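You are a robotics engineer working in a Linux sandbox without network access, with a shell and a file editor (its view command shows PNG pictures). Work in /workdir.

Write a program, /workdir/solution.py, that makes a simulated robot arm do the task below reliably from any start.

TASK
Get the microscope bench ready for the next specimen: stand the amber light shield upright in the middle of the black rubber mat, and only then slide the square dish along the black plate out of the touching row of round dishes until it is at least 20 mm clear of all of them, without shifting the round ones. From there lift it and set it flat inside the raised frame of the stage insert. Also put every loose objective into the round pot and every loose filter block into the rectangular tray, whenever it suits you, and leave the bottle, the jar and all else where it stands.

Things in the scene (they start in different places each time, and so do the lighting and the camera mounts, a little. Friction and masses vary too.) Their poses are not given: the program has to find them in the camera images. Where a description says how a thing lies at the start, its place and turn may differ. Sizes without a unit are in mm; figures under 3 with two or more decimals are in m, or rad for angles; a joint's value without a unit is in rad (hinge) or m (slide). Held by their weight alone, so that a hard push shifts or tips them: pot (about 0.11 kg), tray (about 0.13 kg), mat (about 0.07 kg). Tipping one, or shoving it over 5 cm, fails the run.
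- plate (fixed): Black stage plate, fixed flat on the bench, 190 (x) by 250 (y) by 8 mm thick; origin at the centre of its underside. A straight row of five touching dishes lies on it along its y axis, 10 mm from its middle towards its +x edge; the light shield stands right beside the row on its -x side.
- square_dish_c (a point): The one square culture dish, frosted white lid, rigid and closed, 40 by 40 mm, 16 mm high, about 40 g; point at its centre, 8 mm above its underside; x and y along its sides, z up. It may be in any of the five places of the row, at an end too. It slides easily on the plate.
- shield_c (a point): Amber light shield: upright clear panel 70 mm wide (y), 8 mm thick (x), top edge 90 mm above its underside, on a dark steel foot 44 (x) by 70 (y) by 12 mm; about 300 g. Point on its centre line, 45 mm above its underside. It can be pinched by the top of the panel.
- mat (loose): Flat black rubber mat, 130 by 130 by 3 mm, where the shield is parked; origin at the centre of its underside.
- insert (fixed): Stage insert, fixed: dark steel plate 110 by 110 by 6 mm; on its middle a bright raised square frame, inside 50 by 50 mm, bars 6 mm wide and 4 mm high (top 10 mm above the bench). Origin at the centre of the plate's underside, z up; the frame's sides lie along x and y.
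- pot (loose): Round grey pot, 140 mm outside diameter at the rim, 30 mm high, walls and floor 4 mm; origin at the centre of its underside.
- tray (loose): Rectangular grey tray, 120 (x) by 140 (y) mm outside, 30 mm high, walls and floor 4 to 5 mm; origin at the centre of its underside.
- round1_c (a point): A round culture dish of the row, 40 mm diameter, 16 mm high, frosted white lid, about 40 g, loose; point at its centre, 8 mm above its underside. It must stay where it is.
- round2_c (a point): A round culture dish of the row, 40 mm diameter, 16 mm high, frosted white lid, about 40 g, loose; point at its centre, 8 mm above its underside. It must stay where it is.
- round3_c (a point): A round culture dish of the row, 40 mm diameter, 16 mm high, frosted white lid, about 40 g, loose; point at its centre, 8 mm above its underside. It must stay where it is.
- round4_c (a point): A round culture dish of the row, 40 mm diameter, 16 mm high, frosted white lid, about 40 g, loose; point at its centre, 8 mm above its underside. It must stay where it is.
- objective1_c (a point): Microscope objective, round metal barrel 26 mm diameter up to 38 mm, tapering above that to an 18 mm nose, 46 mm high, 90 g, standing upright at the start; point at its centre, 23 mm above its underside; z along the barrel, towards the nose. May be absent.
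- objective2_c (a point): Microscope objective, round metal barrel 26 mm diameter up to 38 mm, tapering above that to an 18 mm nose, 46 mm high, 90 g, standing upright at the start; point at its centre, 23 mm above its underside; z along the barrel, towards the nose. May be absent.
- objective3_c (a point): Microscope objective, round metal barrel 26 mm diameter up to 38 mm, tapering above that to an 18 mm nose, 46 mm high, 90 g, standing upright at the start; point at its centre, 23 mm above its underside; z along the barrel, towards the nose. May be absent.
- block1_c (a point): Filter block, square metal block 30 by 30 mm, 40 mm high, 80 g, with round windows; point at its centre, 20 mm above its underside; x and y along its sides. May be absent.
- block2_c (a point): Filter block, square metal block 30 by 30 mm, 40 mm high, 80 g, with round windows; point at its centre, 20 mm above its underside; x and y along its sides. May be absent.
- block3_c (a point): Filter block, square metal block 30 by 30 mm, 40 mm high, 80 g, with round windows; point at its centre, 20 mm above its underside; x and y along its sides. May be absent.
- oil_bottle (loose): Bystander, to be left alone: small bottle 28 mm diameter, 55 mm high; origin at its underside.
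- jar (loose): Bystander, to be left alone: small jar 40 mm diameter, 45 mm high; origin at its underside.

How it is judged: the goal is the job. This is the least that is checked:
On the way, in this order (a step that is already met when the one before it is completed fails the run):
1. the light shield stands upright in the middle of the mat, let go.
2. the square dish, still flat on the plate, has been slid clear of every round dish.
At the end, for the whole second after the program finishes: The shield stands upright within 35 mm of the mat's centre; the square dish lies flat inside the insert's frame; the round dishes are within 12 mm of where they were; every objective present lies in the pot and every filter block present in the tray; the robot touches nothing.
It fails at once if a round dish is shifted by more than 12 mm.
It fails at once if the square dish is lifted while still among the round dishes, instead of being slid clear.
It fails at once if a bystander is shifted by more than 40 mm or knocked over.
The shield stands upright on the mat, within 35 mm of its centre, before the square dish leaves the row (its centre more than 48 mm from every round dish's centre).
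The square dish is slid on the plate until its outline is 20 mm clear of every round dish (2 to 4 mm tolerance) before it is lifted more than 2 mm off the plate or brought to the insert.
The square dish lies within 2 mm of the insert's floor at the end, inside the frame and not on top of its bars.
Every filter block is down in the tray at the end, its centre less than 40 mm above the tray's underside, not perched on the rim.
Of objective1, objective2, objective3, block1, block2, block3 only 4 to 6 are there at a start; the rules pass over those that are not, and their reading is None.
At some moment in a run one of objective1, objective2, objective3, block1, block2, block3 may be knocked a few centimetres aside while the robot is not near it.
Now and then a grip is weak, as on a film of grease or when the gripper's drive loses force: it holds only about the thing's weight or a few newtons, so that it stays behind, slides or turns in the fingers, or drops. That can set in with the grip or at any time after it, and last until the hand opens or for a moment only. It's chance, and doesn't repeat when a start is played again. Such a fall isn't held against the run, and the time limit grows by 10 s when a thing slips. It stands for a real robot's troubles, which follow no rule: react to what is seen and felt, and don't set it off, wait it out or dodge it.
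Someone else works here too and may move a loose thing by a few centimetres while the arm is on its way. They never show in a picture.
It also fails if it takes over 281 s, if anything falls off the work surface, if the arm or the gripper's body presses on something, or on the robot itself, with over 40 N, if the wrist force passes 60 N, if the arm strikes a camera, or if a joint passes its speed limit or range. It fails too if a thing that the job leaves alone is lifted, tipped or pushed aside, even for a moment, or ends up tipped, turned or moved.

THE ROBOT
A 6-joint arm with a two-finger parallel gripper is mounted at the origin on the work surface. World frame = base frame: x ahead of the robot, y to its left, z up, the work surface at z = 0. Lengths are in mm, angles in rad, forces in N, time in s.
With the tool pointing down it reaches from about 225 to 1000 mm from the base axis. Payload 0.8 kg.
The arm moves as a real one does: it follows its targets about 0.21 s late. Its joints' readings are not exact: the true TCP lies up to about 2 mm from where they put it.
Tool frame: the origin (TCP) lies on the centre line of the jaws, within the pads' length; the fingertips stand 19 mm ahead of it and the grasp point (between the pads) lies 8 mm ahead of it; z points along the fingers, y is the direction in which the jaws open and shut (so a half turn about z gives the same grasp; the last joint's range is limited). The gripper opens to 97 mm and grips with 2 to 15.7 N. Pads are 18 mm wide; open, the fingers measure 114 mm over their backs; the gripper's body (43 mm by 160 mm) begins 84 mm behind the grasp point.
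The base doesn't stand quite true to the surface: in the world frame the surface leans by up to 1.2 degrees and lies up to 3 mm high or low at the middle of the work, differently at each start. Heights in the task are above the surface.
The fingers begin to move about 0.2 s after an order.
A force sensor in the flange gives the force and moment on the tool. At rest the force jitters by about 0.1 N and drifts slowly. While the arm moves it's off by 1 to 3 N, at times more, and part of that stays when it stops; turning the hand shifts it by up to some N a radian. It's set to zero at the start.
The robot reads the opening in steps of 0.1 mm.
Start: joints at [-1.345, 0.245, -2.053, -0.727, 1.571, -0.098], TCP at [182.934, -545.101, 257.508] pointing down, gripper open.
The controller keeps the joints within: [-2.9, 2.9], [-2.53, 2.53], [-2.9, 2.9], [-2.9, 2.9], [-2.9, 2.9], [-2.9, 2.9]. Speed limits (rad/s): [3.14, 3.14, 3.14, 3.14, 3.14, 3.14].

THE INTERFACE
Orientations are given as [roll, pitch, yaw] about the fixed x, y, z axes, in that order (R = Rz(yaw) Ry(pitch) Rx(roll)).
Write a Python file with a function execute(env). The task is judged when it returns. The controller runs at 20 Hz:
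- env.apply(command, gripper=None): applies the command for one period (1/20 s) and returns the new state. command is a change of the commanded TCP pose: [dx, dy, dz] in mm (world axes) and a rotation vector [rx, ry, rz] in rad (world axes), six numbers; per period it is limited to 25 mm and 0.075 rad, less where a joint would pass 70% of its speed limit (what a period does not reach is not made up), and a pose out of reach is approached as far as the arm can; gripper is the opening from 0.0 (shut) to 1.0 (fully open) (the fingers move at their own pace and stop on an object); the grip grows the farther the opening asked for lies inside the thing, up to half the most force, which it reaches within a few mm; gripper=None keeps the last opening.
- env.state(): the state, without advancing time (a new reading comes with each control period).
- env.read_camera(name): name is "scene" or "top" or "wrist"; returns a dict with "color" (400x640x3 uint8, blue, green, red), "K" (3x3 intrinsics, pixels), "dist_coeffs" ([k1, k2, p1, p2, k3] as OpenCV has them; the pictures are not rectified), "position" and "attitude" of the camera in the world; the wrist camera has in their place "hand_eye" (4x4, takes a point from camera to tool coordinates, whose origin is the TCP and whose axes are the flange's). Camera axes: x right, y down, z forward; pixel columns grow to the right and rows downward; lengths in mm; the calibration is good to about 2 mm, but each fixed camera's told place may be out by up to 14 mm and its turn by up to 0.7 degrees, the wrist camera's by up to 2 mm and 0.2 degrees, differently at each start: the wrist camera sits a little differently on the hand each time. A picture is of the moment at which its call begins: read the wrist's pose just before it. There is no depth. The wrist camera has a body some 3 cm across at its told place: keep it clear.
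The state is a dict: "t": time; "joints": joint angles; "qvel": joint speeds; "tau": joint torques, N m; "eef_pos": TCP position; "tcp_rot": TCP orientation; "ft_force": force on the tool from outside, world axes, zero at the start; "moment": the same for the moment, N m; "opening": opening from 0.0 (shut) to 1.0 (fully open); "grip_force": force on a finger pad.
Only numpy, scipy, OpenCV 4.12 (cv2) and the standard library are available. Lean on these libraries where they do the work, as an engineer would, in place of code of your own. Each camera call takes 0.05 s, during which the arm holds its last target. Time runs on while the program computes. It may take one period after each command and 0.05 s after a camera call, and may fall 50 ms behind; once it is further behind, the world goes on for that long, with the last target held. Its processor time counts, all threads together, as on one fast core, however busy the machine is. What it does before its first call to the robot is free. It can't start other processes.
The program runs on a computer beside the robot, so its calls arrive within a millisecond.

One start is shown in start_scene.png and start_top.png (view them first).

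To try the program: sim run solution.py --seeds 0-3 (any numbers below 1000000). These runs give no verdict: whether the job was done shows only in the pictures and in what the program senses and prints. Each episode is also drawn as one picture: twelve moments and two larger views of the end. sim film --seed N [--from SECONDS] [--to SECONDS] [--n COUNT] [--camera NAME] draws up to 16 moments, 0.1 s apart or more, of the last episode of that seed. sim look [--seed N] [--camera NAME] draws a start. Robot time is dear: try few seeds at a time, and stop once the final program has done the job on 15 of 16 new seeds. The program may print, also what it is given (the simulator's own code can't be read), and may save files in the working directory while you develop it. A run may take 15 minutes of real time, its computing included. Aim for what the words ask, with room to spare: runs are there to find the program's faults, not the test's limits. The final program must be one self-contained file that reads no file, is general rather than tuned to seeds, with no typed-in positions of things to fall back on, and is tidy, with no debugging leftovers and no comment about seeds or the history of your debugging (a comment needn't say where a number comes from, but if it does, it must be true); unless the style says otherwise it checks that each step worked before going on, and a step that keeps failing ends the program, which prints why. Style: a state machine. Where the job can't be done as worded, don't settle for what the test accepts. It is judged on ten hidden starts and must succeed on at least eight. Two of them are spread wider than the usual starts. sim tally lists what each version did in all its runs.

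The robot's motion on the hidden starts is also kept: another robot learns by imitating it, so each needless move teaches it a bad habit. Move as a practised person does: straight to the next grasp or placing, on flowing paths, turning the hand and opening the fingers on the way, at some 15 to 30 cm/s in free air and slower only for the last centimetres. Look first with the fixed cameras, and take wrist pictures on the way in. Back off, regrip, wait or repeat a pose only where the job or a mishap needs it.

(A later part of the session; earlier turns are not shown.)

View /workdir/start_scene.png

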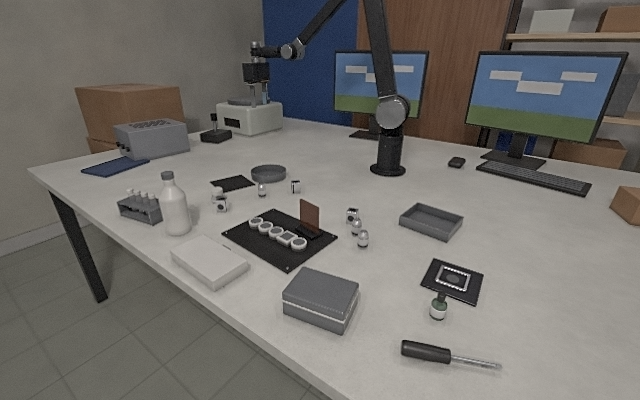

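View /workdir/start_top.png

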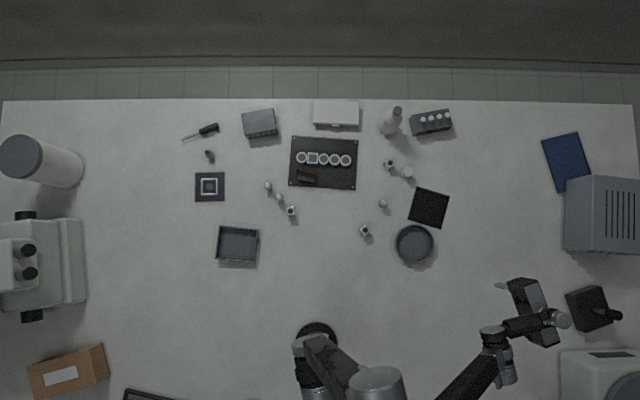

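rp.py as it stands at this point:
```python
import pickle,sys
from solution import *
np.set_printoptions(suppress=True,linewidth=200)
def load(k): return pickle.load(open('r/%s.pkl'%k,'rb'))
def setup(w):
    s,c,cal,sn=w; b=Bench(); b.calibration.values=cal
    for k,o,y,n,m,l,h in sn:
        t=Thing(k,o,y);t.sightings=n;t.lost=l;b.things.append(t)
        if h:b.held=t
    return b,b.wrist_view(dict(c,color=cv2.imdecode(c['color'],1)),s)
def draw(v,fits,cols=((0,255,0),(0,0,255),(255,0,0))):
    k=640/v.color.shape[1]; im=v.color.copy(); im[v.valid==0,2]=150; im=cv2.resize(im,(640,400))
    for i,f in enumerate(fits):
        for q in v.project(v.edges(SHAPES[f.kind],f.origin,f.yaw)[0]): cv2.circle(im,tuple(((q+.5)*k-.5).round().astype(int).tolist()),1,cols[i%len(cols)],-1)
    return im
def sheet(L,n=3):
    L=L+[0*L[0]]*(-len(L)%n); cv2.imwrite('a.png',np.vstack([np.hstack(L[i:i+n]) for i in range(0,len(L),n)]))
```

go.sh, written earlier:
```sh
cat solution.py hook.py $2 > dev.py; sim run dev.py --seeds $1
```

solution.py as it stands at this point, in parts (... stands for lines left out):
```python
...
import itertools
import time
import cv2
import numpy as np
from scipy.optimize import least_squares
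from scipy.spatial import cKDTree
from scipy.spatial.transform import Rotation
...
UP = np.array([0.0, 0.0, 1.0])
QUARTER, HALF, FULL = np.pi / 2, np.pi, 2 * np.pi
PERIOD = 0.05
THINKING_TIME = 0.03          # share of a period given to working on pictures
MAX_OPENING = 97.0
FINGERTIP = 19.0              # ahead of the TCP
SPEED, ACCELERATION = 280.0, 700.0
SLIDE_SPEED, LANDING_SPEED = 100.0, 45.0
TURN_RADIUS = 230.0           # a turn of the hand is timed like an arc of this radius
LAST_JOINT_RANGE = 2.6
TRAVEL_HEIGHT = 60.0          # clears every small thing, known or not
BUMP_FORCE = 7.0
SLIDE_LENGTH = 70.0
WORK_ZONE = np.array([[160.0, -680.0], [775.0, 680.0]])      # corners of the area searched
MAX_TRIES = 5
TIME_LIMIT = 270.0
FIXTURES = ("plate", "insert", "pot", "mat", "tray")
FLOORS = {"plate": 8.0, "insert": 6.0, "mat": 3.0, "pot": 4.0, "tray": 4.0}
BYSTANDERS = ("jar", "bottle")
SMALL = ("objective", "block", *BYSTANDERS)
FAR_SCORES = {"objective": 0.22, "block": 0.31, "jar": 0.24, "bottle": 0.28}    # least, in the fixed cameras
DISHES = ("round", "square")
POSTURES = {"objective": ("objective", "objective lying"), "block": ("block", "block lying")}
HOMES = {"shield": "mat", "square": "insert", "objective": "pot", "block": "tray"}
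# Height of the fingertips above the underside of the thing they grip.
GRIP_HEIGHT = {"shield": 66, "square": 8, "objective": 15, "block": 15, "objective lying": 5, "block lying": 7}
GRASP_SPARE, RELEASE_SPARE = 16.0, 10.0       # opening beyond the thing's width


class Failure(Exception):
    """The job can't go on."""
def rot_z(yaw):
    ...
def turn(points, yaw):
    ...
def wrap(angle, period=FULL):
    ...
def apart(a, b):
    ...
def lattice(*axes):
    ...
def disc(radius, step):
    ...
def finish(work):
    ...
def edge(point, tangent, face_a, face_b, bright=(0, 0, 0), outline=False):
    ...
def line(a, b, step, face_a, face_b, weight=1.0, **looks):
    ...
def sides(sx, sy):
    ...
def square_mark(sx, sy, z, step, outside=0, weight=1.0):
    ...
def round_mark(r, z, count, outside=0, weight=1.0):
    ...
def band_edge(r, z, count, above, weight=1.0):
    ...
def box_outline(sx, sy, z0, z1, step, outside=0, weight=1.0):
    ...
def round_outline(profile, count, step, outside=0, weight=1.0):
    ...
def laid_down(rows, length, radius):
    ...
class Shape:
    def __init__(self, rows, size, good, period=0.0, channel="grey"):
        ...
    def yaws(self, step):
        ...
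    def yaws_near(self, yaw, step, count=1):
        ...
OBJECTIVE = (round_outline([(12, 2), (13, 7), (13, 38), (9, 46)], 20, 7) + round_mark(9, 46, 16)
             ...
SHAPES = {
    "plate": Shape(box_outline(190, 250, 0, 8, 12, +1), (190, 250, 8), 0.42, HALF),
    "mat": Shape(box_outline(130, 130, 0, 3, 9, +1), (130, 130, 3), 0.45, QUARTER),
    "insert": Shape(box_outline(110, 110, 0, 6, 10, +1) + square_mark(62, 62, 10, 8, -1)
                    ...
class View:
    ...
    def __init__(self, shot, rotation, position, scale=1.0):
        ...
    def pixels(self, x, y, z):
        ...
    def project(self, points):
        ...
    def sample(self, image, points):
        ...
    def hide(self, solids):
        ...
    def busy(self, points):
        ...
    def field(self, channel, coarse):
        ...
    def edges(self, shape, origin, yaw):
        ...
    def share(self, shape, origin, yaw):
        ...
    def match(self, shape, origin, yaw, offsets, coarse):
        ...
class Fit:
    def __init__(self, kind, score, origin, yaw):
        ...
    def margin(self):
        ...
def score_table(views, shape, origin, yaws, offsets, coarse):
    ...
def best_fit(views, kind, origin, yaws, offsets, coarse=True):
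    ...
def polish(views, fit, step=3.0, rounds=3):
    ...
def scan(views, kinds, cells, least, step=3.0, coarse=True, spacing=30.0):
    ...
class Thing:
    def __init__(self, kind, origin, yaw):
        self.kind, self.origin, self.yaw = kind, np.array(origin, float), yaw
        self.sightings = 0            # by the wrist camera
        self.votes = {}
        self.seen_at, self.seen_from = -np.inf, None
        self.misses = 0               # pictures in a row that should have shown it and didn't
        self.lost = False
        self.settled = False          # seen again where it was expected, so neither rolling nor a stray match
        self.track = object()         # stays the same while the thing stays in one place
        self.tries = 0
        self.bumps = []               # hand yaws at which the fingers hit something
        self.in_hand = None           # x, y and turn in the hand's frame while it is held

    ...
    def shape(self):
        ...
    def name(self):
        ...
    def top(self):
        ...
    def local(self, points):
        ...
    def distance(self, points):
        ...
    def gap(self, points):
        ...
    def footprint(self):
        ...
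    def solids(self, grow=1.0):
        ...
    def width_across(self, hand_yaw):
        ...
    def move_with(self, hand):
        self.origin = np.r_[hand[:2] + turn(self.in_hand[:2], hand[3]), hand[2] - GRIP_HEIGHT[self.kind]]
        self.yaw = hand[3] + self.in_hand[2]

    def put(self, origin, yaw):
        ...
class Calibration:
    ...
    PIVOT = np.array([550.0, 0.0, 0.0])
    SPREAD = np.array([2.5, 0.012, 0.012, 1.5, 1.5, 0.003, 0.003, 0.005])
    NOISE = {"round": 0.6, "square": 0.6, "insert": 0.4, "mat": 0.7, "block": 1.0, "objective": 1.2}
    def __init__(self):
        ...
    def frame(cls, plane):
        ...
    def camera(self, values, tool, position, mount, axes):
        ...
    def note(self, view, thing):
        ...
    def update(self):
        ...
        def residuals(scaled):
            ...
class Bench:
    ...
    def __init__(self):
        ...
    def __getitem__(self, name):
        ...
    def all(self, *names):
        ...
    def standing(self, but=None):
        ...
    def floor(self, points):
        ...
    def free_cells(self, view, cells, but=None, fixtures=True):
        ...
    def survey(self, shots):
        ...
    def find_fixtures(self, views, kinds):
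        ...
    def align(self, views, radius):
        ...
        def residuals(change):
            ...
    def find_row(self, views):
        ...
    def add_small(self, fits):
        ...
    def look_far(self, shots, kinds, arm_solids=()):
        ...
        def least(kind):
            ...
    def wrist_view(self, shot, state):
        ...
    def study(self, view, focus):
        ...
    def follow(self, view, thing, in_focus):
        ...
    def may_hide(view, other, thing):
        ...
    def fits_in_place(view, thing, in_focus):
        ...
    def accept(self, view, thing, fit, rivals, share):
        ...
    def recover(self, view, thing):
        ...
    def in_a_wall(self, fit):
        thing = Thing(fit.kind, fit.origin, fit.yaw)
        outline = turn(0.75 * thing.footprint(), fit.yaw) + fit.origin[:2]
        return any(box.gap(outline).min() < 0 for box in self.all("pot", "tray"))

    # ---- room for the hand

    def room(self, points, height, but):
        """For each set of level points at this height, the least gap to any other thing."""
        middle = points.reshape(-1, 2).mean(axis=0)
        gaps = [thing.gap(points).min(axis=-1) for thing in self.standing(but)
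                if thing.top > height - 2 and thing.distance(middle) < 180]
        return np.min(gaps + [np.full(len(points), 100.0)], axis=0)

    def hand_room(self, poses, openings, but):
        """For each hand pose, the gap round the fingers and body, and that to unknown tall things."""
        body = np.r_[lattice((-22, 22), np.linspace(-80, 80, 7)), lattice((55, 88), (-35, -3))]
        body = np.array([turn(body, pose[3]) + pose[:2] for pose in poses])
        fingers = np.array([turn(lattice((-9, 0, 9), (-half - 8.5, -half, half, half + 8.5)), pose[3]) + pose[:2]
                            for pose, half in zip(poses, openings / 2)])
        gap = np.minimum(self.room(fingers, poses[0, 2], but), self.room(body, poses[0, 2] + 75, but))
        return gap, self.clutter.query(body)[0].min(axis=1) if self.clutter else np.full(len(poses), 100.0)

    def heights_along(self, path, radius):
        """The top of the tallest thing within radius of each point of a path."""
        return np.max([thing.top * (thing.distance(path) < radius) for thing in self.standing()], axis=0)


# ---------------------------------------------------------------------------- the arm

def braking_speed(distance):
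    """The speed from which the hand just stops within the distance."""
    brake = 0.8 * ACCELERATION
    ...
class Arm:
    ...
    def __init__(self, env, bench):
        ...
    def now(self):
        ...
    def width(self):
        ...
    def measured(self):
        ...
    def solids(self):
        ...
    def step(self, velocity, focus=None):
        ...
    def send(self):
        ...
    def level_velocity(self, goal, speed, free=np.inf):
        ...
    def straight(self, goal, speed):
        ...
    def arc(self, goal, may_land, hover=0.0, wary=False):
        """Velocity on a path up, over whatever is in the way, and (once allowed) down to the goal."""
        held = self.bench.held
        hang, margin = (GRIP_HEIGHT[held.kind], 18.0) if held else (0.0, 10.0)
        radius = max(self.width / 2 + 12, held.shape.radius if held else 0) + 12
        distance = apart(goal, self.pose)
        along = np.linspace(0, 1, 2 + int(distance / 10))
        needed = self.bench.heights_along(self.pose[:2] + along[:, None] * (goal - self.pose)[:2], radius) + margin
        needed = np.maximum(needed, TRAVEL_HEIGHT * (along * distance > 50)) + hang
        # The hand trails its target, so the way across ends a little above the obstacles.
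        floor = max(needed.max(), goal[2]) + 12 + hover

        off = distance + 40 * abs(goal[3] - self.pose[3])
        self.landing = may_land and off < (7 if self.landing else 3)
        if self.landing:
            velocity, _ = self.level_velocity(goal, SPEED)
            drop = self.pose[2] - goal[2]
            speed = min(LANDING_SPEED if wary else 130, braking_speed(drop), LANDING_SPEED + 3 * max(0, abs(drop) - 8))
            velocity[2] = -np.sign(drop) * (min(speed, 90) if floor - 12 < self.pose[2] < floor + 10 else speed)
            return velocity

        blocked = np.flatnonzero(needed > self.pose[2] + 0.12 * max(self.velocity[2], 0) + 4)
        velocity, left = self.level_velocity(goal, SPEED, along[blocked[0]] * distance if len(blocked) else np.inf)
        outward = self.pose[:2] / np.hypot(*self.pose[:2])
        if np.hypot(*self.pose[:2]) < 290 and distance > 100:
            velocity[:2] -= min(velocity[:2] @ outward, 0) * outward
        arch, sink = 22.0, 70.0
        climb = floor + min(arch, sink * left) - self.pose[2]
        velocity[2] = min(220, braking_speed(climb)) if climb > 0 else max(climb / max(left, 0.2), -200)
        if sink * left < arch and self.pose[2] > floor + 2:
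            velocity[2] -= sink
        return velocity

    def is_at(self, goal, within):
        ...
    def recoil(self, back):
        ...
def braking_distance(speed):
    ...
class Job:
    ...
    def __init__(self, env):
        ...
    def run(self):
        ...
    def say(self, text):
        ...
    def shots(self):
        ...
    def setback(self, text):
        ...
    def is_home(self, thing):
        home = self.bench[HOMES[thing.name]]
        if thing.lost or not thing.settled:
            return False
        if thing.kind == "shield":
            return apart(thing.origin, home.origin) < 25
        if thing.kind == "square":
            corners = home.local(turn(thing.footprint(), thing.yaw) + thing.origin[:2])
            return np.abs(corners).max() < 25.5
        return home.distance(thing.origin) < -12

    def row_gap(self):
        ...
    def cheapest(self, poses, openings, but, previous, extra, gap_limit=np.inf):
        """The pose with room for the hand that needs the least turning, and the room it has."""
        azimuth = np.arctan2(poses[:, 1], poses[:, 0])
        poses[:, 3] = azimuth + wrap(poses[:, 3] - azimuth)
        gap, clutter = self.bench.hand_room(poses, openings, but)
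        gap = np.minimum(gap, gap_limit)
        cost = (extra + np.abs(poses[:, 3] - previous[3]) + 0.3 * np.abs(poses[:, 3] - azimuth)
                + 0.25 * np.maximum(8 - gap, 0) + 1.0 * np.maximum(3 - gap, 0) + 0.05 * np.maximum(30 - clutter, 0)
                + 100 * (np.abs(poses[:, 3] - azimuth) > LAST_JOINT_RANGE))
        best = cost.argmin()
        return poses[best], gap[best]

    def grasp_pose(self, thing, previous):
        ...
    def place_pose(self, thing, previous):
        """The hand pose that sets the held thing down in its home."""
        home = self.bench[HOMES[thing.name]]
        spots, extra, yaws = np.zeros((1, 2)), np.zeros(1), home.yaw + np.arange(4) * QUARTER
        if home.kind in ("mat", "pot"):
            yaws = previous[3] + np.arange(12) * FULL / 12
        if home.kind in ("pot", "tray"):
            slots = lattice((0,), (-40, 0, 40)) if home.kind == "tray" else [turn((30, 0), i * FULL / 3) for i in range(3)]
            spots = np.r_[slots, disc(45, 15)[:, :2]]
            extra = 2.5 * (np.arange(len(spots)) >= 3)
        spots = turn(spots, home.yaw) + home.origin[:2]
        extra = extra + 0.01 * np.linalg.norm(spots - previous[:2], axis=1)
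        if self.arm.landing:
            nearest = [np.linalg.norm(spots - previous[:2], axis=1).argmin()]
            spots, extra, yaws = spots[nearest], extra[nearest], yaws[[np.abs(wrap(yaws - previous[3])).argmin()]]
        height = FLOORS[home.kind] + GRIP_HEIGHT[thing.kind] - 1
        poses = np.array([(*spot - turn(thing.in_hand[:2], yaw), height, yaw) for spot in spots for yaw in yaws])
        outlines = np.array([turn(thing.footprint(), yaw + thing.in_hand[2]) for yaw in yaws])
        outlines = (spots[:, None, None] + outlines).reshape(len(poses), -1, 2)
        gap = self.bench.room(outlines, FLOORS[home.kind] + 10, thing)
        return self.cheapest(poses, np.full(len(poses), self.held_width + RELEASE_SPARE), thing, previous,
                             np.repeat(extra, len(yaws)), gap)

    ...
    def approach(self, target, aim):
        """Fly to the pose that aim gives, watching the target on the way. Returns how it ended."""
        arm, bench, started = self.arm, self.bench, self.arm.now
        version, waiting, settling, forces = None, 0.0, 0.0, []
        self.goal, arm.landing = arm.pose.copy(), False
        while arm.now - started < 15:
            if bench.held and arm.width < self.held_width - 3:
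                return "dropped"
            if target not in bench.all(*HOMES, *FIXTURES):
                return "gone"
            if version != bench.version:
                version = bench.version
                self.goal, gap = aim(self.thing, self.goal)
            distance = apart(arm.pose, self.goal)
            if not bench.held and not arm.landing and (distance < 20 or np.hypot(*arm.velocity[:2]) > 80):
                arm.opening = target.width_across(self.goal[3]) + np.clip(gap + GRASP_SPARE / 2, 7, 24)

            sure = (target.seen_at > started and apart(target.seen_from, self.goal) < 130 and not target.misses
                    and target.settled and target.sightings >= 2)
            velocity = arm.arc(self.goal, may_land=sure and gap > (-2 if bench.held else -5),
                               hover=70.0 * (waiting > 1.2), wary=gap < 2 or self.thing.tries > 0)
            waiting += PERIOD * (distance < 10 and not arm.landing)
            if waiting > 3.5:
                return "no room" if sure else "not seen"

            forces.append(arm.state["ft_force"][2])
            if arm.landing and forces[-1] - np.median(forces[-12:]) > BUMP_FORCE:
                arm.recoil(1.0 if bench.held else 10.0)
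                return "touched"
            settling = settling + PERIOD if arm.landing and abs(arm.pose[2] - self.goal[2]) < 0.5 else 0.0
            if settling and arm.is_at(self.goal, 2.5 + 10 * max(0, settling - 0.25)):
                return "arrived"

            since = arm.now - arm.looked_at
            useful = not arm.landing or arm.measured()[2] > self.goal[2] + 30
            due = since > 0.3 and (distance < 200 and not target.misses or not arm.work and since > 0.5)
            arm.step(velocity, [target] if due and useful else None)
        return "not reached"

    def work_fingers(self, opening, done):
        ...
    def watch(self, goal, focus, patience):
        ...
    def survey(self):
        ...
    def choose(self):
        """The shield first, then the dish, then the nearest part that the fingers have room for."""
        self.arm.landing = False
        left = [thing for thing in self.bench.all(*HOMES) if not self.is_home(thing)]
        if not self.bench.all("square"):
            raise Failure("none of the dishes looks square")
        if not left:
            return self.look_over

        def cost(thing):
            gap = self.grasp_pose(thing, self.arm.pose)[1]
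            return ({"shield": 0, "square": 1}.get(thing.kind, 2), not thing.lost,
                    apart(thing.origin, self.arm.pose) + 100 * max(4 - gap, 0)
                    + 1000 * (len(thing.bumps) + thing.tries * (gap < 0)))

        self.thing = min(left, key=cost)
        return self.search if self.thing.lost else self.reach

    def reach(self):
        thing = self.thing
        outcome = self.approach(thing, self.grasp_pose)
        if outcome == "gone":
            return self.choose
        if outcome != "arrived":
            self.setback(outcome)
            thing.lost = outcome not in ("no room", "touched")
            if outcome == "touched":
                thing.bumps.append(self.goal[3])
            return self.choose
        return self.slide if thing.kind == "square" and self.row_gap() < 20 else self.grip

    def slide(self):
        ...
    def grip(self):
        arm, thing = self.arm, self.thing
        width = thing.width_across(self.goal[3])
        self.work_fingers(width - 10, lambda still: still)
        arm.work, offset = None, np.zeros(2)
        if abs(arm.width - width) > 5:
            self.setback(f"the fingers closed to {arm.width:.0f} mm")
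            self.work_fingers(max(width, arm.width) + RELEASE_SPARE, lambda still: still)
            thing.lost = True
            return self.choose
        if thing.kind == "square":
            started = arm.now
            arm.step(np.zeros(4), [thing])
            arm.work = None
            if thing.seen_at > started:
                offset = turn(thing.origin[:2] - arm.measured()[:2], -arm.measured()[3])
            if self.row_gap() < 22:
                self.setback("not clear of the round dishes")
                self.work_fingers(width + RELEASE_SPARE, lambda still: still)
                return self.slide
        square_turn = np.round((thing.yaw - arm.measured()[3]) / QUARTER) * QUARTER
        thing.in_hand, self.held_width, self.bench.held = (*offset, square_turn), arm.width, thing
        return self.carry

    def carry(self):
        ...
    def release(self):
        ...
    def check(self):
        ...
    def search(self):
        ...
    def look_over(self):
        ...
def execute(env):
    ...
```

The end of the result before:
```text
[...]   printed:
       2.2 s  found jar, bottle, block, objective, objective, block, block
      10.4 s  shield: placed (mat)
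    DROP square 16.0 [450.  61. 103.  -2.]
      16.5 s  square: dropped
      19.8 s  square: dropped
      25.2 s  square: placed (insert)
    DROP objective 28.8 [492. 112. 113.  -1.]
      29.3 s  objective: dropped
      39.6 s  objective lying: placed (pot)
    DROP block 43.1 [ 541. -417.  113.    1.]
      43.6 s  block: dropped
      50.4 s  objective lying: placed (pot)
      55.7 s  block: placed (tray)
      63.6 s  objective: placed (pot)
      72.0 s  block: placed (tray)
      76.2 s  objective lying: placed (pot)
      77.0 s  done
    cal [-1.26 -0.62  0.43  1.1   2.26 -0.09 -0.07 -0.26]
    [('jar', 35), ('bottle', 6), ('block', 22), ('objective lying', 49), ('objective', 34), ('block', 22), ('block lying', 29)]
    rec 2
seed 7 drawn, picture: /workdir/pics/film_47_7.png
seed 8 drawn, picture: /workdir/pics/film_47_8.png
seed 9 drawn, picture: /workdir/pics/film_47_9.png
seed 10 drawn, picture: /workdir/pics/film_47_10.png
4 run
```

```bash
cd /workdir; python3 - <<'E'
from rp import *
L=[]
for k,ts in ((0,(16,18,22)),(1,(19,21,24)),(3,(64.9,65.6,66.3)),(2,(39.5,44.5,46,47,50.3,57,74,76.2,77))):
  r=load(k)
  for t in ts:
    w=min(r['w'],key=lambda w:abs(w[0]['t']-t));b,v=setup(w);T=[t for t in b.all('objective','block','square','tray','pot') if not t.lost]
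    im=draw(v,T);cv2.putText(im,'%d %.1f'%(k,w[0]['t']),(5,20),0,.7,(0,255,255));L.append(im)
    print(k,round(w[0]['t'],1),[(t.kind,*t.origin.round().tolist()) for t in T if apart(t.origin,w[0]['eef_pos'])<130])
sheet(L,3)
for e in load(2)['ev']:
    if e[0]>28: print(*e)
E
```

View /workdir/a.png

```text
0 16.2 [('square', 474.0, 360.0, 0.0), ('block', 513.0, 333.0, 0.0), ('block', 501.0, 250.0, 0.0)]
0 18.0 [('square', 474.0, 360.0, 0.0), ('block', 513.0, 333.0, 0.0), ('block', 501.0, 250.0, 0.0)]
0 22.1 [('square', 474.0, 360.0, 0.0), ('block', 512.0, 333.0, 0.0), ('block', 501.0, 250.0, 0.0)]
1 18.9 [('tray', 515.0, 369.0, 0.0), ('square', 420.0, 298.0, 0.0)]
1 21.1 [('tray', 515.0, 369.0, 0.0), ('square', 420.0, 295.0, 0.0)]
1 24.1 [('tray', 515.0, 369.0, 0.0), ('square', 418.0, 296.0, 0.0)]
3 64.9 [('tray', 370.0, -204.0, 0.0), ('block lying', 381.0, -245.0, 4.0), ('block', 356.0, -189.0, 99.0), ('block', 360.0, -171.0, 4.0)]
3 65.7 [('tray', 371.0, -208.0, 0.0), ('block lying', 381.0, -245.0, 4.0), ('block', 372.0, -205.0, 84.0), ('block', 360.0, -171.0, 4.0)]
3 66.4 [('tray', 371.0, -208.0, 0.0), ('block lying', 381.0, -245.0, 4.0), ('block', 374.0, -207.0, 32.0), ('block', 360.0, -171.0, 4.0)]
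2 39.6 [('pot', 489.0, -265.0, 0.0), ('objective lying', 504.0, -266.0, 4.0)]
2 44.5 [('tray', 485.0, -488.0, 0.0), ('block lying', 504.0, -516.0, 4.0)]
2 46.0 [('pot', 489.0, -266.0, 0.0), ('objective lying', 505.0, -266.0, 4.0)]
2 46.4 [('pot', 489.0, -268.0, 0.0), ('objective lying', 505.0, -265.0, 4.0)]
2 50.4 [('pot', 492.0, -265.0, 0.0), ('objective lying', 522.0, -266.0, 4.0)]
2 56.9 [('pot', 489.0, -267.0, 0.0), ('objective lying', 520.0, -267.0, 4.0)]
2 74.1 [('pot', 492.0, -266.0, 0.0), ('objective lying', 523.0, -266.0, 4.0), ('objective', 472.0, -291.0, 4.0)]
2 76.2 [('pot', 491.0, -265.0, 0.0), ('objective lying', 522.0, -266.0, 4.0), ('objective', 472.0, -291.0, 4.0)]
2 76.2 [('pot', 491.0, -265.0, 0.0), ('objective lying', 522.0, -266.0, 4.0), ('objective', 472.0, -291.0, 4.0)]
29.2917 choose objective [486.7 -28.6 113.5  -1.3] 19.0
29.2917 search objective [486.7 -28.6 113.5  -1.3] 19.0
30.9917 choose objective lying [483.8  51.2  89.   -1.3] 42.0
30.9917 reach objective lying [483.8  51.2  89.   -1.3] 42.0
34.1417 grip objective lying [401.  -16.1   7.    0.3] 50.0
34.6417 carry objective lying [401.1 -16.    5.8   0.3] 25.7
39.2417 release objective lying [ 503.5 -265.7    9.8    0.3] 25.7
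39.5417 check objective lying [ 503.7 -265.8    8.9    0.3] 33.2
39.5917 choose objective lying [ 503.7 -265.7    8.7    0.3] 34.8
39.5917 reach block [ 503.7 -265.7    8.7    0.3] 34.8
41.6417 grip block [ 614.7 -351.2   17.2    0.9] 46.1
42.0417 carry block [ 615.  -351.4   16.1    0.9] 30.1
43.5917 choose block [ 496.9 -450.8   81.4    1.4] 23.4
43.5917 search block [ 496.9 -450.8   81.4    1.4] 23.4
44.4917 choose block lying [ 512.5 -440.5   63.7    1.4] 45.9
44.4917 reach objective lying [ 512.5 -440.5   63.7    1.4] 45.9
47.1417 grip objective lying [ 504.6 -265.4   11.4    0.3] 50.0
47.6417 carry objective lying [ 504.8 -265.5    9.8    0.3] 25.7
50.0417 release objective lying [ 522.4 -265.8   10.     0.3] 25.7
50.3417 check objective lying [ 522.2 -265.7    9.3    0.3] 33.3
50.3917 choose objective lying [ 522.2 -265.7    9.1    0.3] 34.8
50.3917 reach block [ 522.2 -265.7    9.1    0.3] 34.8
52.3917 grip block [ 659.5 -260.    16.9    0.5] 54.0
52.8917 carry block [ 659.7 -260.1   16.     0.5] 30.1
55.3917 release block [ 495.1 -449.6   20.3    1.4] 30.1
55.6917 check block [ 495.1 -449.6   19.2    1.4] 37.6
55.7417 choose block [ 495.1 -449.5   18.8    1.4] 39.2
55.7417 reach objective [ 495.1 -449.5   18.8    1.4] 39.2
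59.4917 grip objective [514.  161.5  17.3   1.4] 50.0
59.9917 carry objective [513.5 161.5  16.    1.4] 25.8
63.2417 release objective [ 471.6 -291.1   20.1    1.4] 25.8
63.5417 check objective [ 471.5 -291.1   19.3    1.4] 33.4
63.5917 choose objective [ 471.3 -290.9   18.9    1.4] 34.9
63.5917 reach block [ 471.3 -290.9   18.9    1.4] 34.9
66.8917 grip block [597.7 181.5  17.1   1.5] 54.0
67.3917 carry block [598.5 181.8  16.1   1.5] 30.1
71.6417 release block [ 458.3 -498.8   20.6   -0.2] 30.1
71.9417 check block [ 458.  -498.4   19.3   -0.2] 37.6
71.9917 choose block [ 457.9 -498.2   18.8   -0.2] 39.2
71.9917 reach objective lying [ 457.9 -498.2   18.8   -0.2] 39.2
75.1417 grip objective lying [ 522.2 -265.8   11.4    0.3] 40.9
75.5417 carry objective lying [ 522.3 -265.9    9.8    0.3] 25.7
75.8417 release objective lying [ 522.3 -265.8    9.8    0.3] 25.7
76.1417 check objective lying [ 521.6 -265.3    9.4    0.3] 33.2
76.1917 choose objective lying [ 521.5 -265.3    9.5    0.3] 34.8
76.1917 look_over objective lying [ 521.5 -265.3    9.5    0.3] 34.8
```

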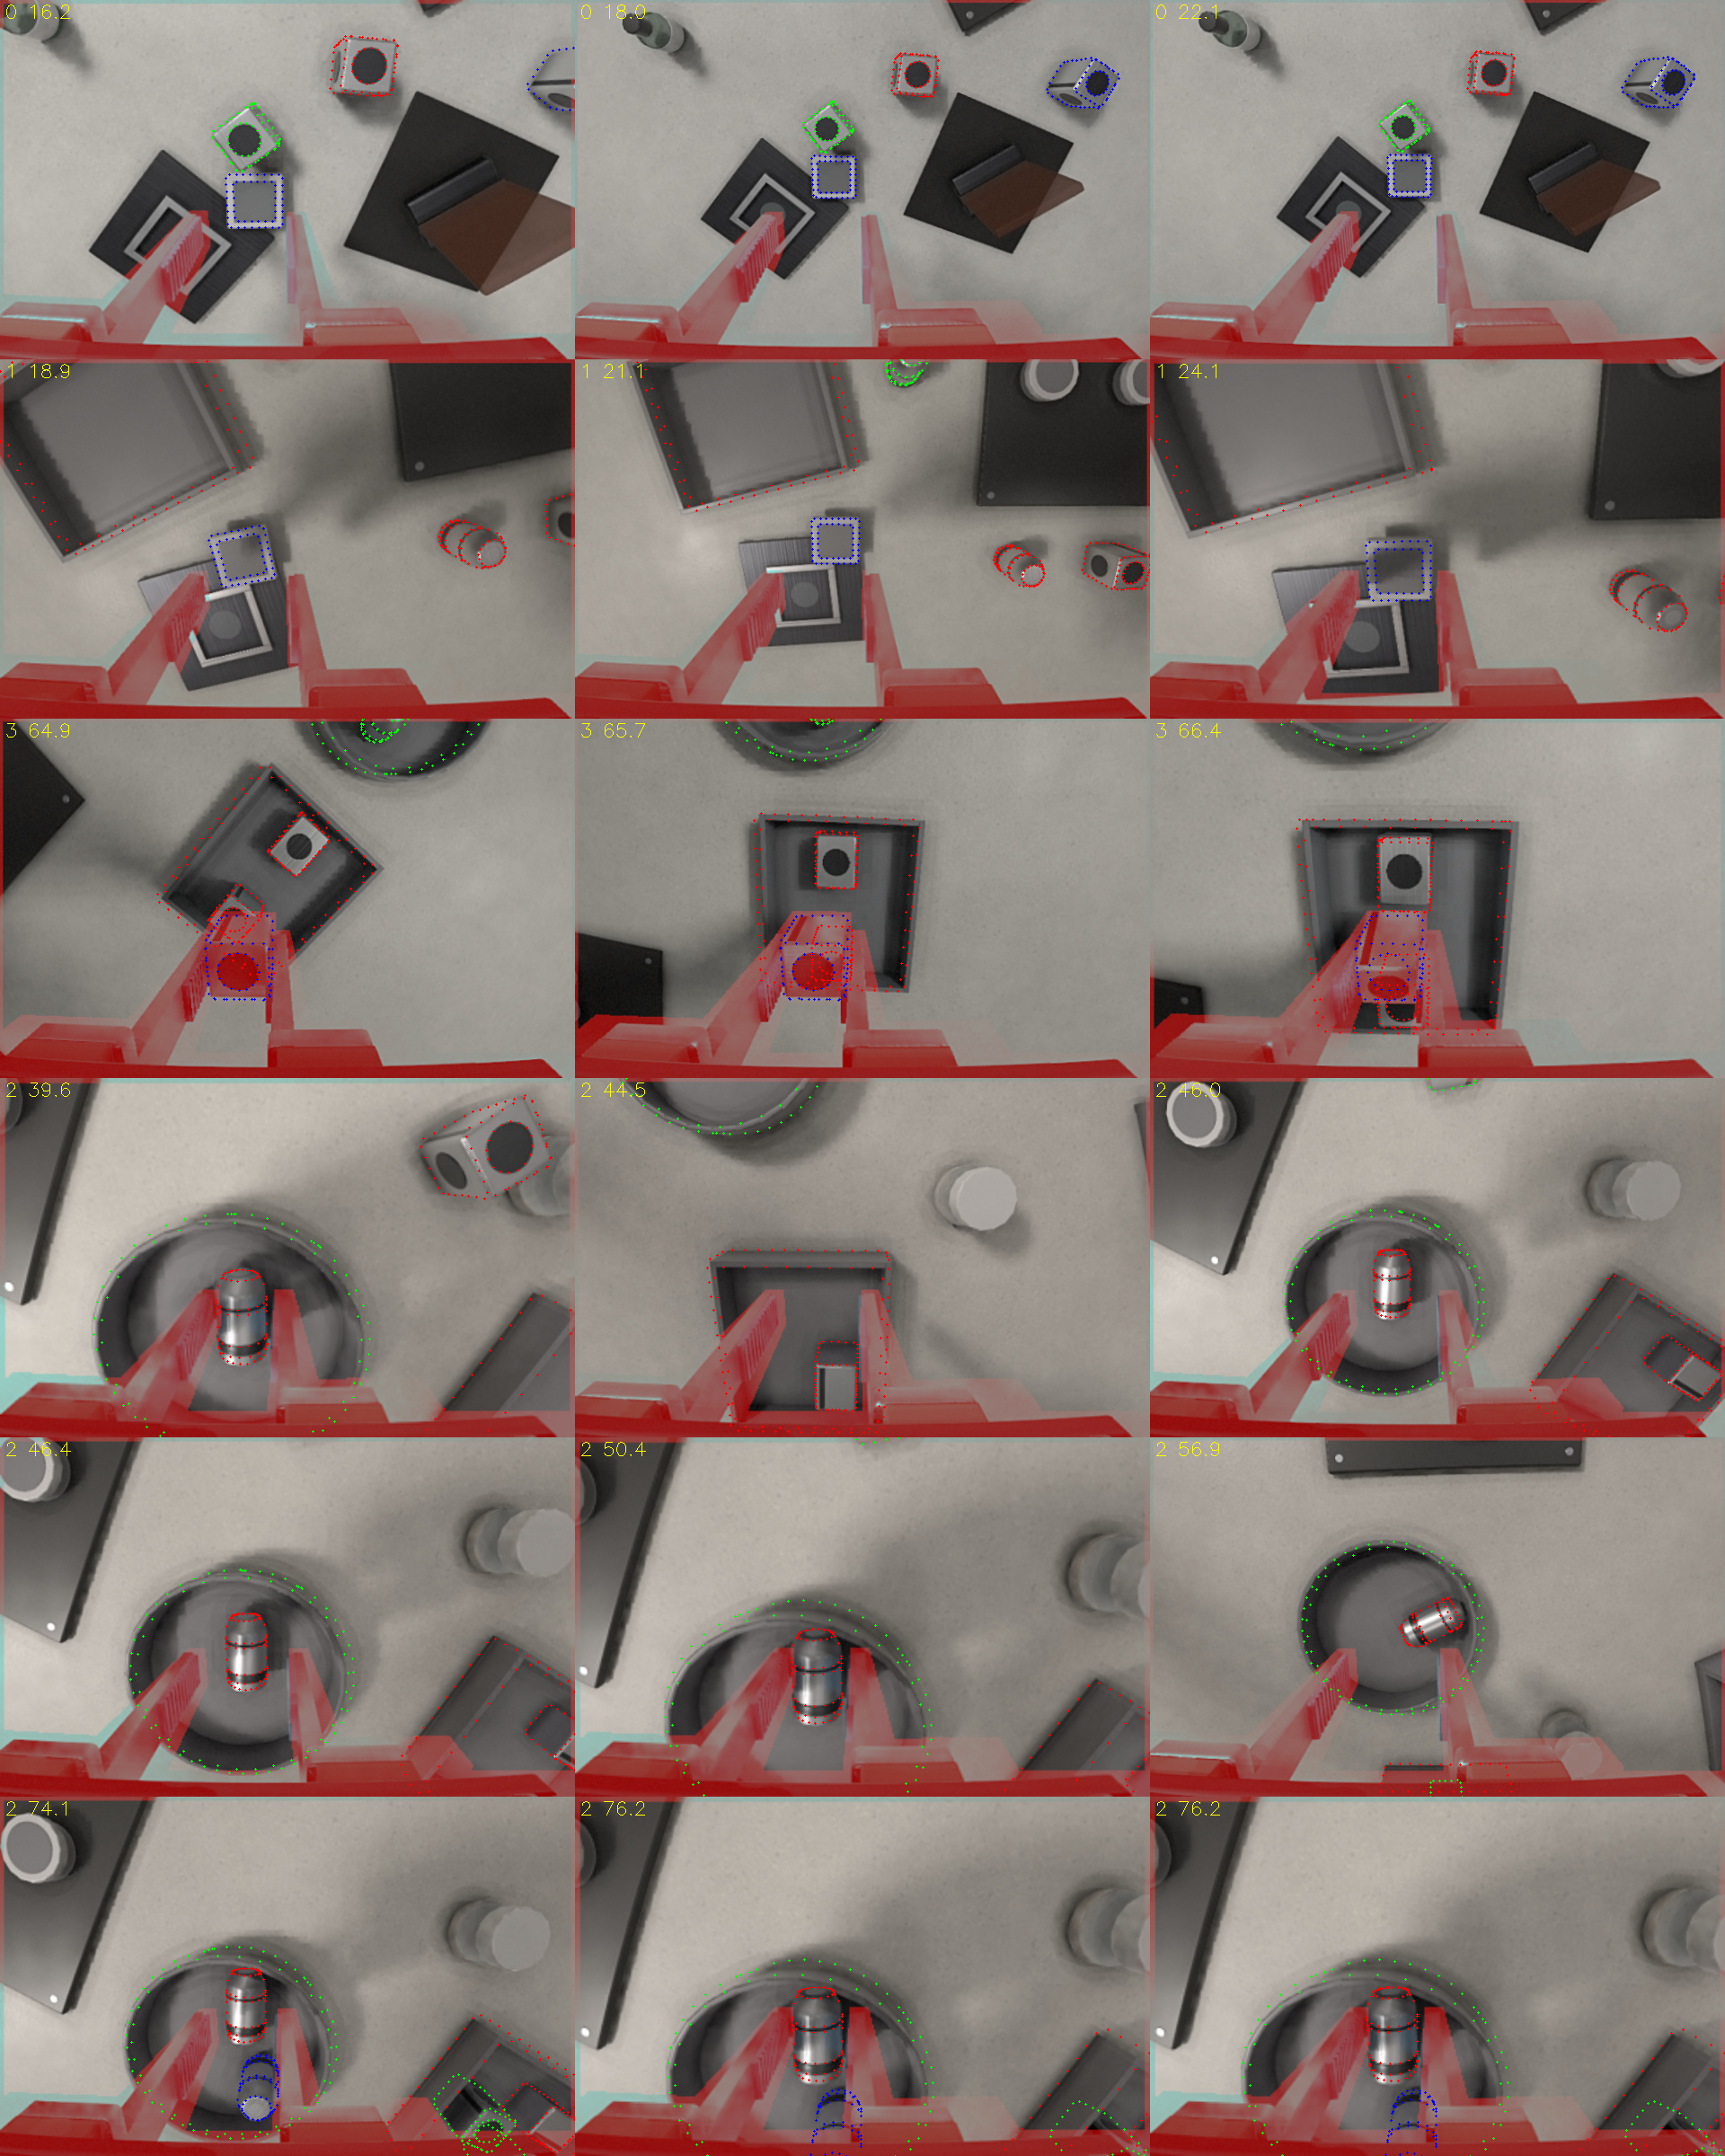

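```bash
cd /workdir; python3 - <<'E'
from rp import *
r=load(3)
for x in r['st']:
    if 65.3<x[0]['t']<66.5: print(round(x[0]['t'],2),x[1].round(2),(x[0]['eef_pos']-x[2]).round(1),x[0]['eef_pos'].round(1),round(x[0]['tcp_rot'][2],2),x[0]['ft_force'].round(0),x[4])
for k in (2,3):
  r=load(k)
  for e in r['ev']:
    if e[1] in('release','grip','slide'):
        S=[x for x in r['st'] if e[0]-1.3<x[0]['t']<=e[0]]; goal=S[-1][2]
        z=np.array([x[0]['eef_pos'][2]-goal[2] for x in S])[::-1];d=np.array([np.hypot(*(x[0]['eef_pos']-goal)[:2]) for x in S])[::-1]
        print(e[1],e[2],np.interp([50,40,30,20,10,5],z,d).round(1))
E
```

```text
65.33 [ 369.22 -206.78  107.06   -1.23] [-2.7  7.7  7.4] [ 367.  -198.8  133.3] -1.03 [ 1. -1. -3.] False
65.43 [ 370.04 -207.56  100.46   -1.26] [-1.4  6.2 13.1] [ 369.1 -201.1  132.4] -1.12 [ 1.  0. -1.] False
65.48 [ 370.36 -207.86   94.32   -1.27] [-1.1  5.8 17.8] [ 369.7 -201.8  131. ] -1.16 [ 0.  1. -0.] True
65.53 [ 370.55 -208.04   89.82   -1.28] [-0.4  5.1 20.2] [ 370.6 -202.7  128.9] -1.19 [ 1. -0. -0.] True
65.58 [ 370.64 -208.12   85.32   -1.28] [ 0.3  4.4 21.5] [ 371.3 -203.5  125.7] -1.21 [ 1.  1. -0.] True
65.63 [ 370.66 -208.14   80.82   -1.28] [ 1.1  3.7 22.1] [ 372.1 -204.2  121.8] -1.23 [ 1. -0. -0.] True
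65.68 [ 370.66 -208.14   74.07   -1.28] [ 1.9  3.  24.7] [ 372.9 -204.9  117.6] -1.25 [ 1.  0. -0.] True
65.78 [ 370.66 -208.14   64.32   -1.28] [ 3.8  1.5 25.8] [ 374.7 -206.4  109. ] -1.26 [ 1.  1. -1.] True
65.83 [ 370.66 -208.14   57.82   -1.28] [ 4.6  0.9 28.2] [ 375.6 -207.1  104.9] -1.27 [-0.  1. -2.] True
65.88 [ 370.66 -208.14   51.32   -1.28] [ 5.8  0.  30.3] [ 376.7 -208.   100.5] -1.27 [-1.  1. -0.] True
65.93 [ 370.66 -208.14   45.27   -1.28] [ 6.5 -0.5 31.1] [ 377.4 -208.5   95.2] -1.27 [0. 0. 0.] True
65.98 [ 370.66 -208.14   40.13   -1.28] [ 6.7 -0.7 30.2] [ 377.6 -208.7   89.2] -1.27 [ 1.  0. -1.] True
66.03 [ 370.66 -208.14   35.76   -1.28] [ 6.6 -0.6 28.3] [ 377.5 -208.7   82.9] -1.27 [-1.  1. -1.] True
66.08 [ 370.66 -208.14   30.19   -1.28] [ 6.5 -0.6 27.7] [ 377.4 -208.6   76.8] -1.28 [ 0.  0. -1.] True
66.18 [ 370.66 -207.79   25.87   -1.28] [ 7.  -1.1 21.6] [ 377.8 -208.8   66.3] -1.28 [-0.  3.  9.] True
66.23 [ 370.66 -207.79   50.25   -1.28] [ 7.  -1.4 -6.5] [ 378.  -209.    62.2] -1.28 [1. 3. 8.] False
66.28 [ 370.66 -207.79   53.75   -1.28] [  6.5  -0.9 -13.5] [ 377.4 -208.6   59.1] -1.28 [1. 2. 4.] False
66.33 [ 370.66 -207.79   59.     -1.28] [  5.6  -0.5 -18.7] [ 376.5 -208.1   59.2] -1.28 [ 1. -0. -2.] False
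66.38 [ 370.66 -207.79   66.     -1.28] [  4.    0.4 -23.5] [ 375.  -207.2   61.3] -1.28 [ 1. -0. -2.] False
66.43 [ 370.66 -207.93   76.45   -1.28] [  3.5   0.7 -29.3] [ 374.5 -207.    66. ] -1.28 [-0. -0. -1.] False
grip shield [3.  3.5 4.5 2.6 1.2 0.8]
release shield [9.9 5.2 1.8 1.1 2.1 2.4]
slide square [6.6 3.4 1.6 0.6 0.  0.2]
grip square [69.2 69.2 69.2 69.2 69.4 69.5]
grip square [1.2 1.1 0.9 0.7 0.6 0.9]
grip square [7.6 4.7 2.3 0.9 0.4 0.5]
release square [3.2 1.6 0.8 0.7 0.6 0.7]
grip objective [2.6 0.9 0.4 0.3 0.4 0.6]
grip objective lying [9.6 2.9 1.3 0.8 0.5 0.9]
release objective lying [2.1 1.8 1.7 0.9 0.7 0.7]
grip block [2.5 0.8 0.5 0.6 0.5 0.5]
grip objective lying [5.  2.5 1.3 0.9 0.5 0.3]
release objective lying [1.7 2.  2.3 2.4 2.1 1.8]
grip block [5.  2.2 1.1 0.8 0.5 0.5]
release block [4.2 2.7 1.7 0.9 0.6 0.5]
grip objective [3.6 2.2 2.2 2.2 2.1 1.8]
release objective [1.6 2.1 2.6 2.8 2.6 1.4]
grip block [4.7 2.3 1.5 1.  0.7 0.7]
release block [1.5 2.3 2.7 2.9 2.3 1.3]
grip objective lying [6.6 1.9 1.2 0.9 0.5 0.4]
release objective lying [2.3 2.3 2.3 2.1 1.7 1.3]
grip shield [2.  2.6 4.2 2.9 1.1 0.6]
release shield [14.   7.2  3.3  1.6  0.9  1.2]
slide square [6.2 3.8 2.1 1.  0.4 0.3]
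grip square [69.3 69.3 69.3 69.3 69.6 69.8]
grip square [20.  20.   3.5  1.1  0.6  0.7]
release square [5.4 1.  0.6 0.5 0.6 0.9]
grip block [2.4 0.3 0.5 0.7 0.6 0.4]
grip block [5.6 5.1 4.7 4.4 2.4 1.1]
release block [3.5 4.2 3.3 2.6 2.6 2. ]
grip block lying [2.5 2.4 1.6 1.3 0.6 0.5]
release block lying [4.  2.4 1.3 0.9 0.7 0.7]
grip objective [2.2 1.3 1.1 0.8 0.6 0.5]
grip objective [3.1 2.2 1.7 1.1 0.6 0.6]
release objective [2.3 1.5 1.  0.5 0.4 0.4]
grip objective [1.2 0.9 0.5 0.3 0.3 0.4]
release objective [0.4 1.2 1.8 2.  2.  1.9]
grip block [1.9 1.1 0.9 0.7 0.6 0.5]
release block [2.6 3.7 1.6 1.1 0.6 0.4]
```

```bash
cd /workdir; python3 - <<'E'
s=open('solution.py').read()
def rep(a,b):
    global s
    assert s.count(a)==1,a
    s=s.replace(a,b)
rep("# x, y and turn in the hand's frame while it is held","# while held: its x and y in the hand's frame, how far it hangs, its turn")
rep("hand[2] - GRIP_HEIGHT[self.kind]]","hand[2] - self.in_hand[2]]")
rep("self.yaw = hand[3] + self.in_hand[2]","self.yaw = hand[3] + self.in_hand[3]")
rep("(GRIP_HEIGHT[held.kind], 18.0)","(held.in_hand[2], 18.0)")
rep("FLOORS[home.kind] + GRIP_HEIGHT[thing.kind] - 1","FLOORS[home.kind] + thing.in_hand[2] - 1")
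rep("yaw + thing.in_hand[2])","yaw + thing.in_hand[3])")
rep("thing.in_hand, self.held_width, self.bench.held = (*offset, square_turn), arm.width, thing","thing.in_hand = (*offset, self.goal[2] - thing.origin[2], square_turn)\n        thing.stowed, self.held_width, self.bench.held = False, arm.width, thing")
rep("        self.tries = 0\n","        self.stowed = False           # has been seen to be where it belongs\n        self.tries = 0\n")
rep("if thing.lost or not thing.settled:\n","if thing.lost or not (thing.settled or thing.stowed):\n")
rep('''        left = [thing for thing in self.bench.all(*HOMES) if not self.is_home(thing)]
''','''        for thing in self.bench.all(*HOMES):
            thing.stowed = self.is_home(thing)
        left = [thing for thing in self.bench.all(*HOMES) if not thing.stowed]
''')
rep('''            if target not in bench.all(*HOMES, *FIXTURES):
                return "gone"''','''            if not bench.held and (target not in bench.all(*HOMES) or self.is_home(target)):
                return "needless"''')
rep('if outcome == "gone":','if outcome == "needless":')
a=s.index('    def room('); b=s.index('    def heights_along')
s=s[:a]+'''    def room(self, points, height, but):
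        """For each set of level points at this height, the least gap to anything that stands up."""
        middle = points.reshape(-1, 2).mean(axis=0)
        gaps = [thing.gap(points).min(axis=-1) for thing in self.standing(but)
                if thing.top > max(height - 2, 10) and thing.distance(middle) < 180]
        return np.min(gaps + [np.full(len(points), 100.0)], axis=0)

    def hand_room(self, poses, openings, but):
        """For each hand pose: the gap round the fingers and body, that to unknown tall things,
        and the height of the floor under the fingertips."""
        body = np.r_[lattice((-22, 22), np.linspace(-80, 80, 7)), lattice((55, 88), (-35, -3))]
        body = np.array([turn(body, pose[3]) + pose[:2] for pose in poses])
        fingers = np.array([turn(lattice((-9, 0, 9), (-half - 8.5, -half, half, half + 8.5)), pose[3]) + pose[:2]
                            for pose, half in zip(poses, openings / 2)])
        gap = np.minimum(self.room(fingers, poses[0, 2], but), self.room(body, poses[0, 2] + 75, but))
        clutter = self.clutter.query(body)[0].min(axis=1) if self.clutter else np.full(len(poses), 100.0)
        insert = self["insert"]
        frame = insert.top * (np.abs(insert.local(fingers)).max(axis=-1) < 33)
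        return gap, clutter, np.maximum(self.floor(fingers), frame).max(axis=1)

'''+s[b:]
rep('''        gap, clutter = self.bench.hand_room(poses, openings, but)
        gap = np.minimum(gap, gap_limit)
''','''        gap, clutter, floor = self.bench.hand_room(poses, openings, but)
        gap, raised = np.minimum(gap, gap_limit), np.maximum(floor + 2.5 - poses[:, 2], 0)
        poses[:, 2] += raised
''')
rep("cost = (extra + np.abs(","cost = (extra + 0.5 * raised + np.abs(")
rep("0.25 * np.maximum(8 - gap, 0) + 1.0 * np.maximum(3 - gap, 0)","0.3 * np.maximum(9 - gap, 0) + 1.0 * np.maximum(4 - gap, 0)")
rep('''            slots = lattice((0,), (-40, 0, 40)) if home.kind == "tray" else [turn((30, 0), i * FULL / 3) for i in range(3)]
            spots = np.r_[slots, disc(45, 15)[:, :2]]
            extra = 2.5 * (np.arange(len(spots)) >= 3)
''','''            spots = np.r_[SLOTS[home.kind], disc(45, 15)[:, :2]]
            extra = 2.5 * (np.arange(len(spots)) >= 3)
''')
rep('''# Height of the fingertips''','''# Roomy places for three parts, in the container's frame.
SLOTS = {"pot": [(31, 0), (-15.5, 27), (-15.5, -27)], "tray": [(-22, -28), (-22, 28), (24, 0)]}
# Height of the fingertips''')
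rep("            speed = min(LANDING_SPEED if wary else 130,","            wary = wary or self.pose[2] < floor - 12 and apart(self.measured(), goal) > 5.5\n            speed = min(LANDING_SPEED if wary else 130,")
open('solution.py','w').write(s)
E
rm -f r/*; sh go.sh 7-10 drop.py
```

```text
seed 7: ran (67.35 s, 1.7 s of it while the program computed)
  peaks (forces smoothed over 0.04 s; joint_speed as a share of its limit): {'wrist_N': 6.67, 'joint_speed': 0.47}; upsets: ['objective3 knocked at 31.2 s']
  printed:
       1.7 s  found block, bottle, block, block, objective, objective, jar, objective
       9.1 s  shield: placed (mat)
    DROP square 13.8 [500. 282. 103.  -2.]
      14.3 s  square: dropped
      20.4 s  square: placed (insert)
    DROP block 23.8 [494. 189. 112.  -1.]
      24.3 s  block: dropped
      32.4 s  block: placed (tray)
    DROP objective 36.1 [ 514. -205.  108.   -0.]
      36.7 s  objective: dropped
      42.2 s  objective: placed (pot)
      47.6 s  objective: placed (pot)
      56.1 s  block: placed (tray)
      65.0 s  block: placed (tray)
      65.8 s  done
    cal [ 1.19  0.78  0.97 -0.09  2.13  0.1   0.01 -0.17]
    [('block lying', 36), ('bottle', 5), ('block', 14), ('block', 38), ('objective', 23), ('objective', 39), ('jar', 10), ('objective lying', 30)]
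    rec 1
seed 8: ran (78.94 s, 2.09 s of it while the program computed)
  peaks (forces smoothed over 0.04 s; joint_speed as a share of its limit): {'wrist_N': 24.05, 'joint_speed': 0.47}; upsets: ['mat was moved 16 mm at 8.2 s', 'block2 knocked at 16.1 s']
  printed:
       2.0 s  found bottle, objective, block, block, objective, block, jar
      10.1 s  shield: placed (mat)
    DROP square 15.3 [443. 152. 103.  -1.]
      15.8 s  square: dropped
      20.5 s  square: placed (insert)
    DROP block 23.9 [447. 158. 109.  -1.]
      24.4 s  block: dropped
      32.6 s  block: dropped
      38.8 s  block: placed (tray)
    DROP objective 42.3 [ 482. -359.  100.    0.]
      42.9 s  objective: dropped
      54.5 s  objective: placed (pot)
      61.6 s  objective: placed (pot)
      68.3 s  block: placed (tray)
      76.6 s  block: placed (tray)
      77.4 s  done
    cal [-1.43 -0.28 -0.16  0.28  1.61  0.04 -0.01 -0.33]
    [('bottle', 11), ('objective', 15), ('block lying', 58), ('block', 13), ('objective lying', 42), ('block', 42), ('jar', 7), ('objective', 45)]
    rec 3
seed 9: ran (76.96 s, 2.06 s of it while the program computed)
  peaks (forces smoothed over 0.04 s; joint_speed as a share of its limit): {'wrist_N': 14.21, 'joint_speed': 0.34}; upsets: ['mat was moved 22 mm at 8.6 s', 'block3 knocked at 40.5 s']
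  printed:
       1.7 s  found block, objective, block, objective, jar, block, bottle
      10.2 s  shield: placed (mat)
    DROP square 16.1 [433. 214. 106.  -1.]
      16.6 s  square: dropped
      22.0 s  square: placed (insert)
    DROP objective 25.8 [432. -23. 107.  -1.]
      26.3 s  objective: dropped
    DROP block 30.4 [477.  23. 107.  -1.]
      30.9 s  block: dropped
      37.2 s  objective: placed (pot)
      44.1 s  block: placed (tray)
      49.4 s  block: not seen
      58.1 s  block: placed (tray)
      65.4 s  block lying: placed (tray)
      74.1 s  objective lying: placed (pot)
      75.0 s  done
    cal [-1.81 -0.68 -0.52 -0.09  0.36  0.   -0.22 -0.25]
    [('block lying', 42), ('objective lying', 37), ('block', 23), ('objective', 24), ('jar', 8), ('block', 36), ('bottle', 12)]
    rec 2
seed 10: ran (32.12 s, 1.97 s of it while the program computed)
  peaks (forces smoothed over 0.04 s; joint_speed as a share of its limit): {'wrist_N': 3.99, 'joint_speed': 0.29}; upsets: ['block1 knocked at 16.8 s']
  printed:
       2.1 s  found jar, bottle, block, objective, objective, block, block
       6.8 s  shield: dropped
      13.5 s  shield: placed (mat)
    DROP square 19.1 [450.  62. 103.  -2.]
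      19.6 s  square: dropped
      22.5 s  square: the fingers closed to 30 mm
      25.1 s  square: the fingers closed to 30 mm
      28.1 s  square: the fingers closed to 30 mm
      30.7 s  square: the fingers closed to 30 mm
    stopped the square keeps failing (the fingers closed to 30 mm)
    cal [-1.22 -0.55  0.44  0.06  0.21 -0.13 -0.15 -0.21]
    [('jar', 1), ('bottle', 6), ('block', 3), ('objective', 6), ('objective', 8), ('block', 5), ('block', 2)]
    rec 0
seed 7 drawn, picture: /workdir/pics/film_51_7.png
seed 8 drawn, picture: /workdir/pics/film_51_8.png
seed 9 drawn, picture: /workdir/pics/film_51_9.png
seed 10 drawn, picture: /workdir/pics/film_51_10.png
4 run
```

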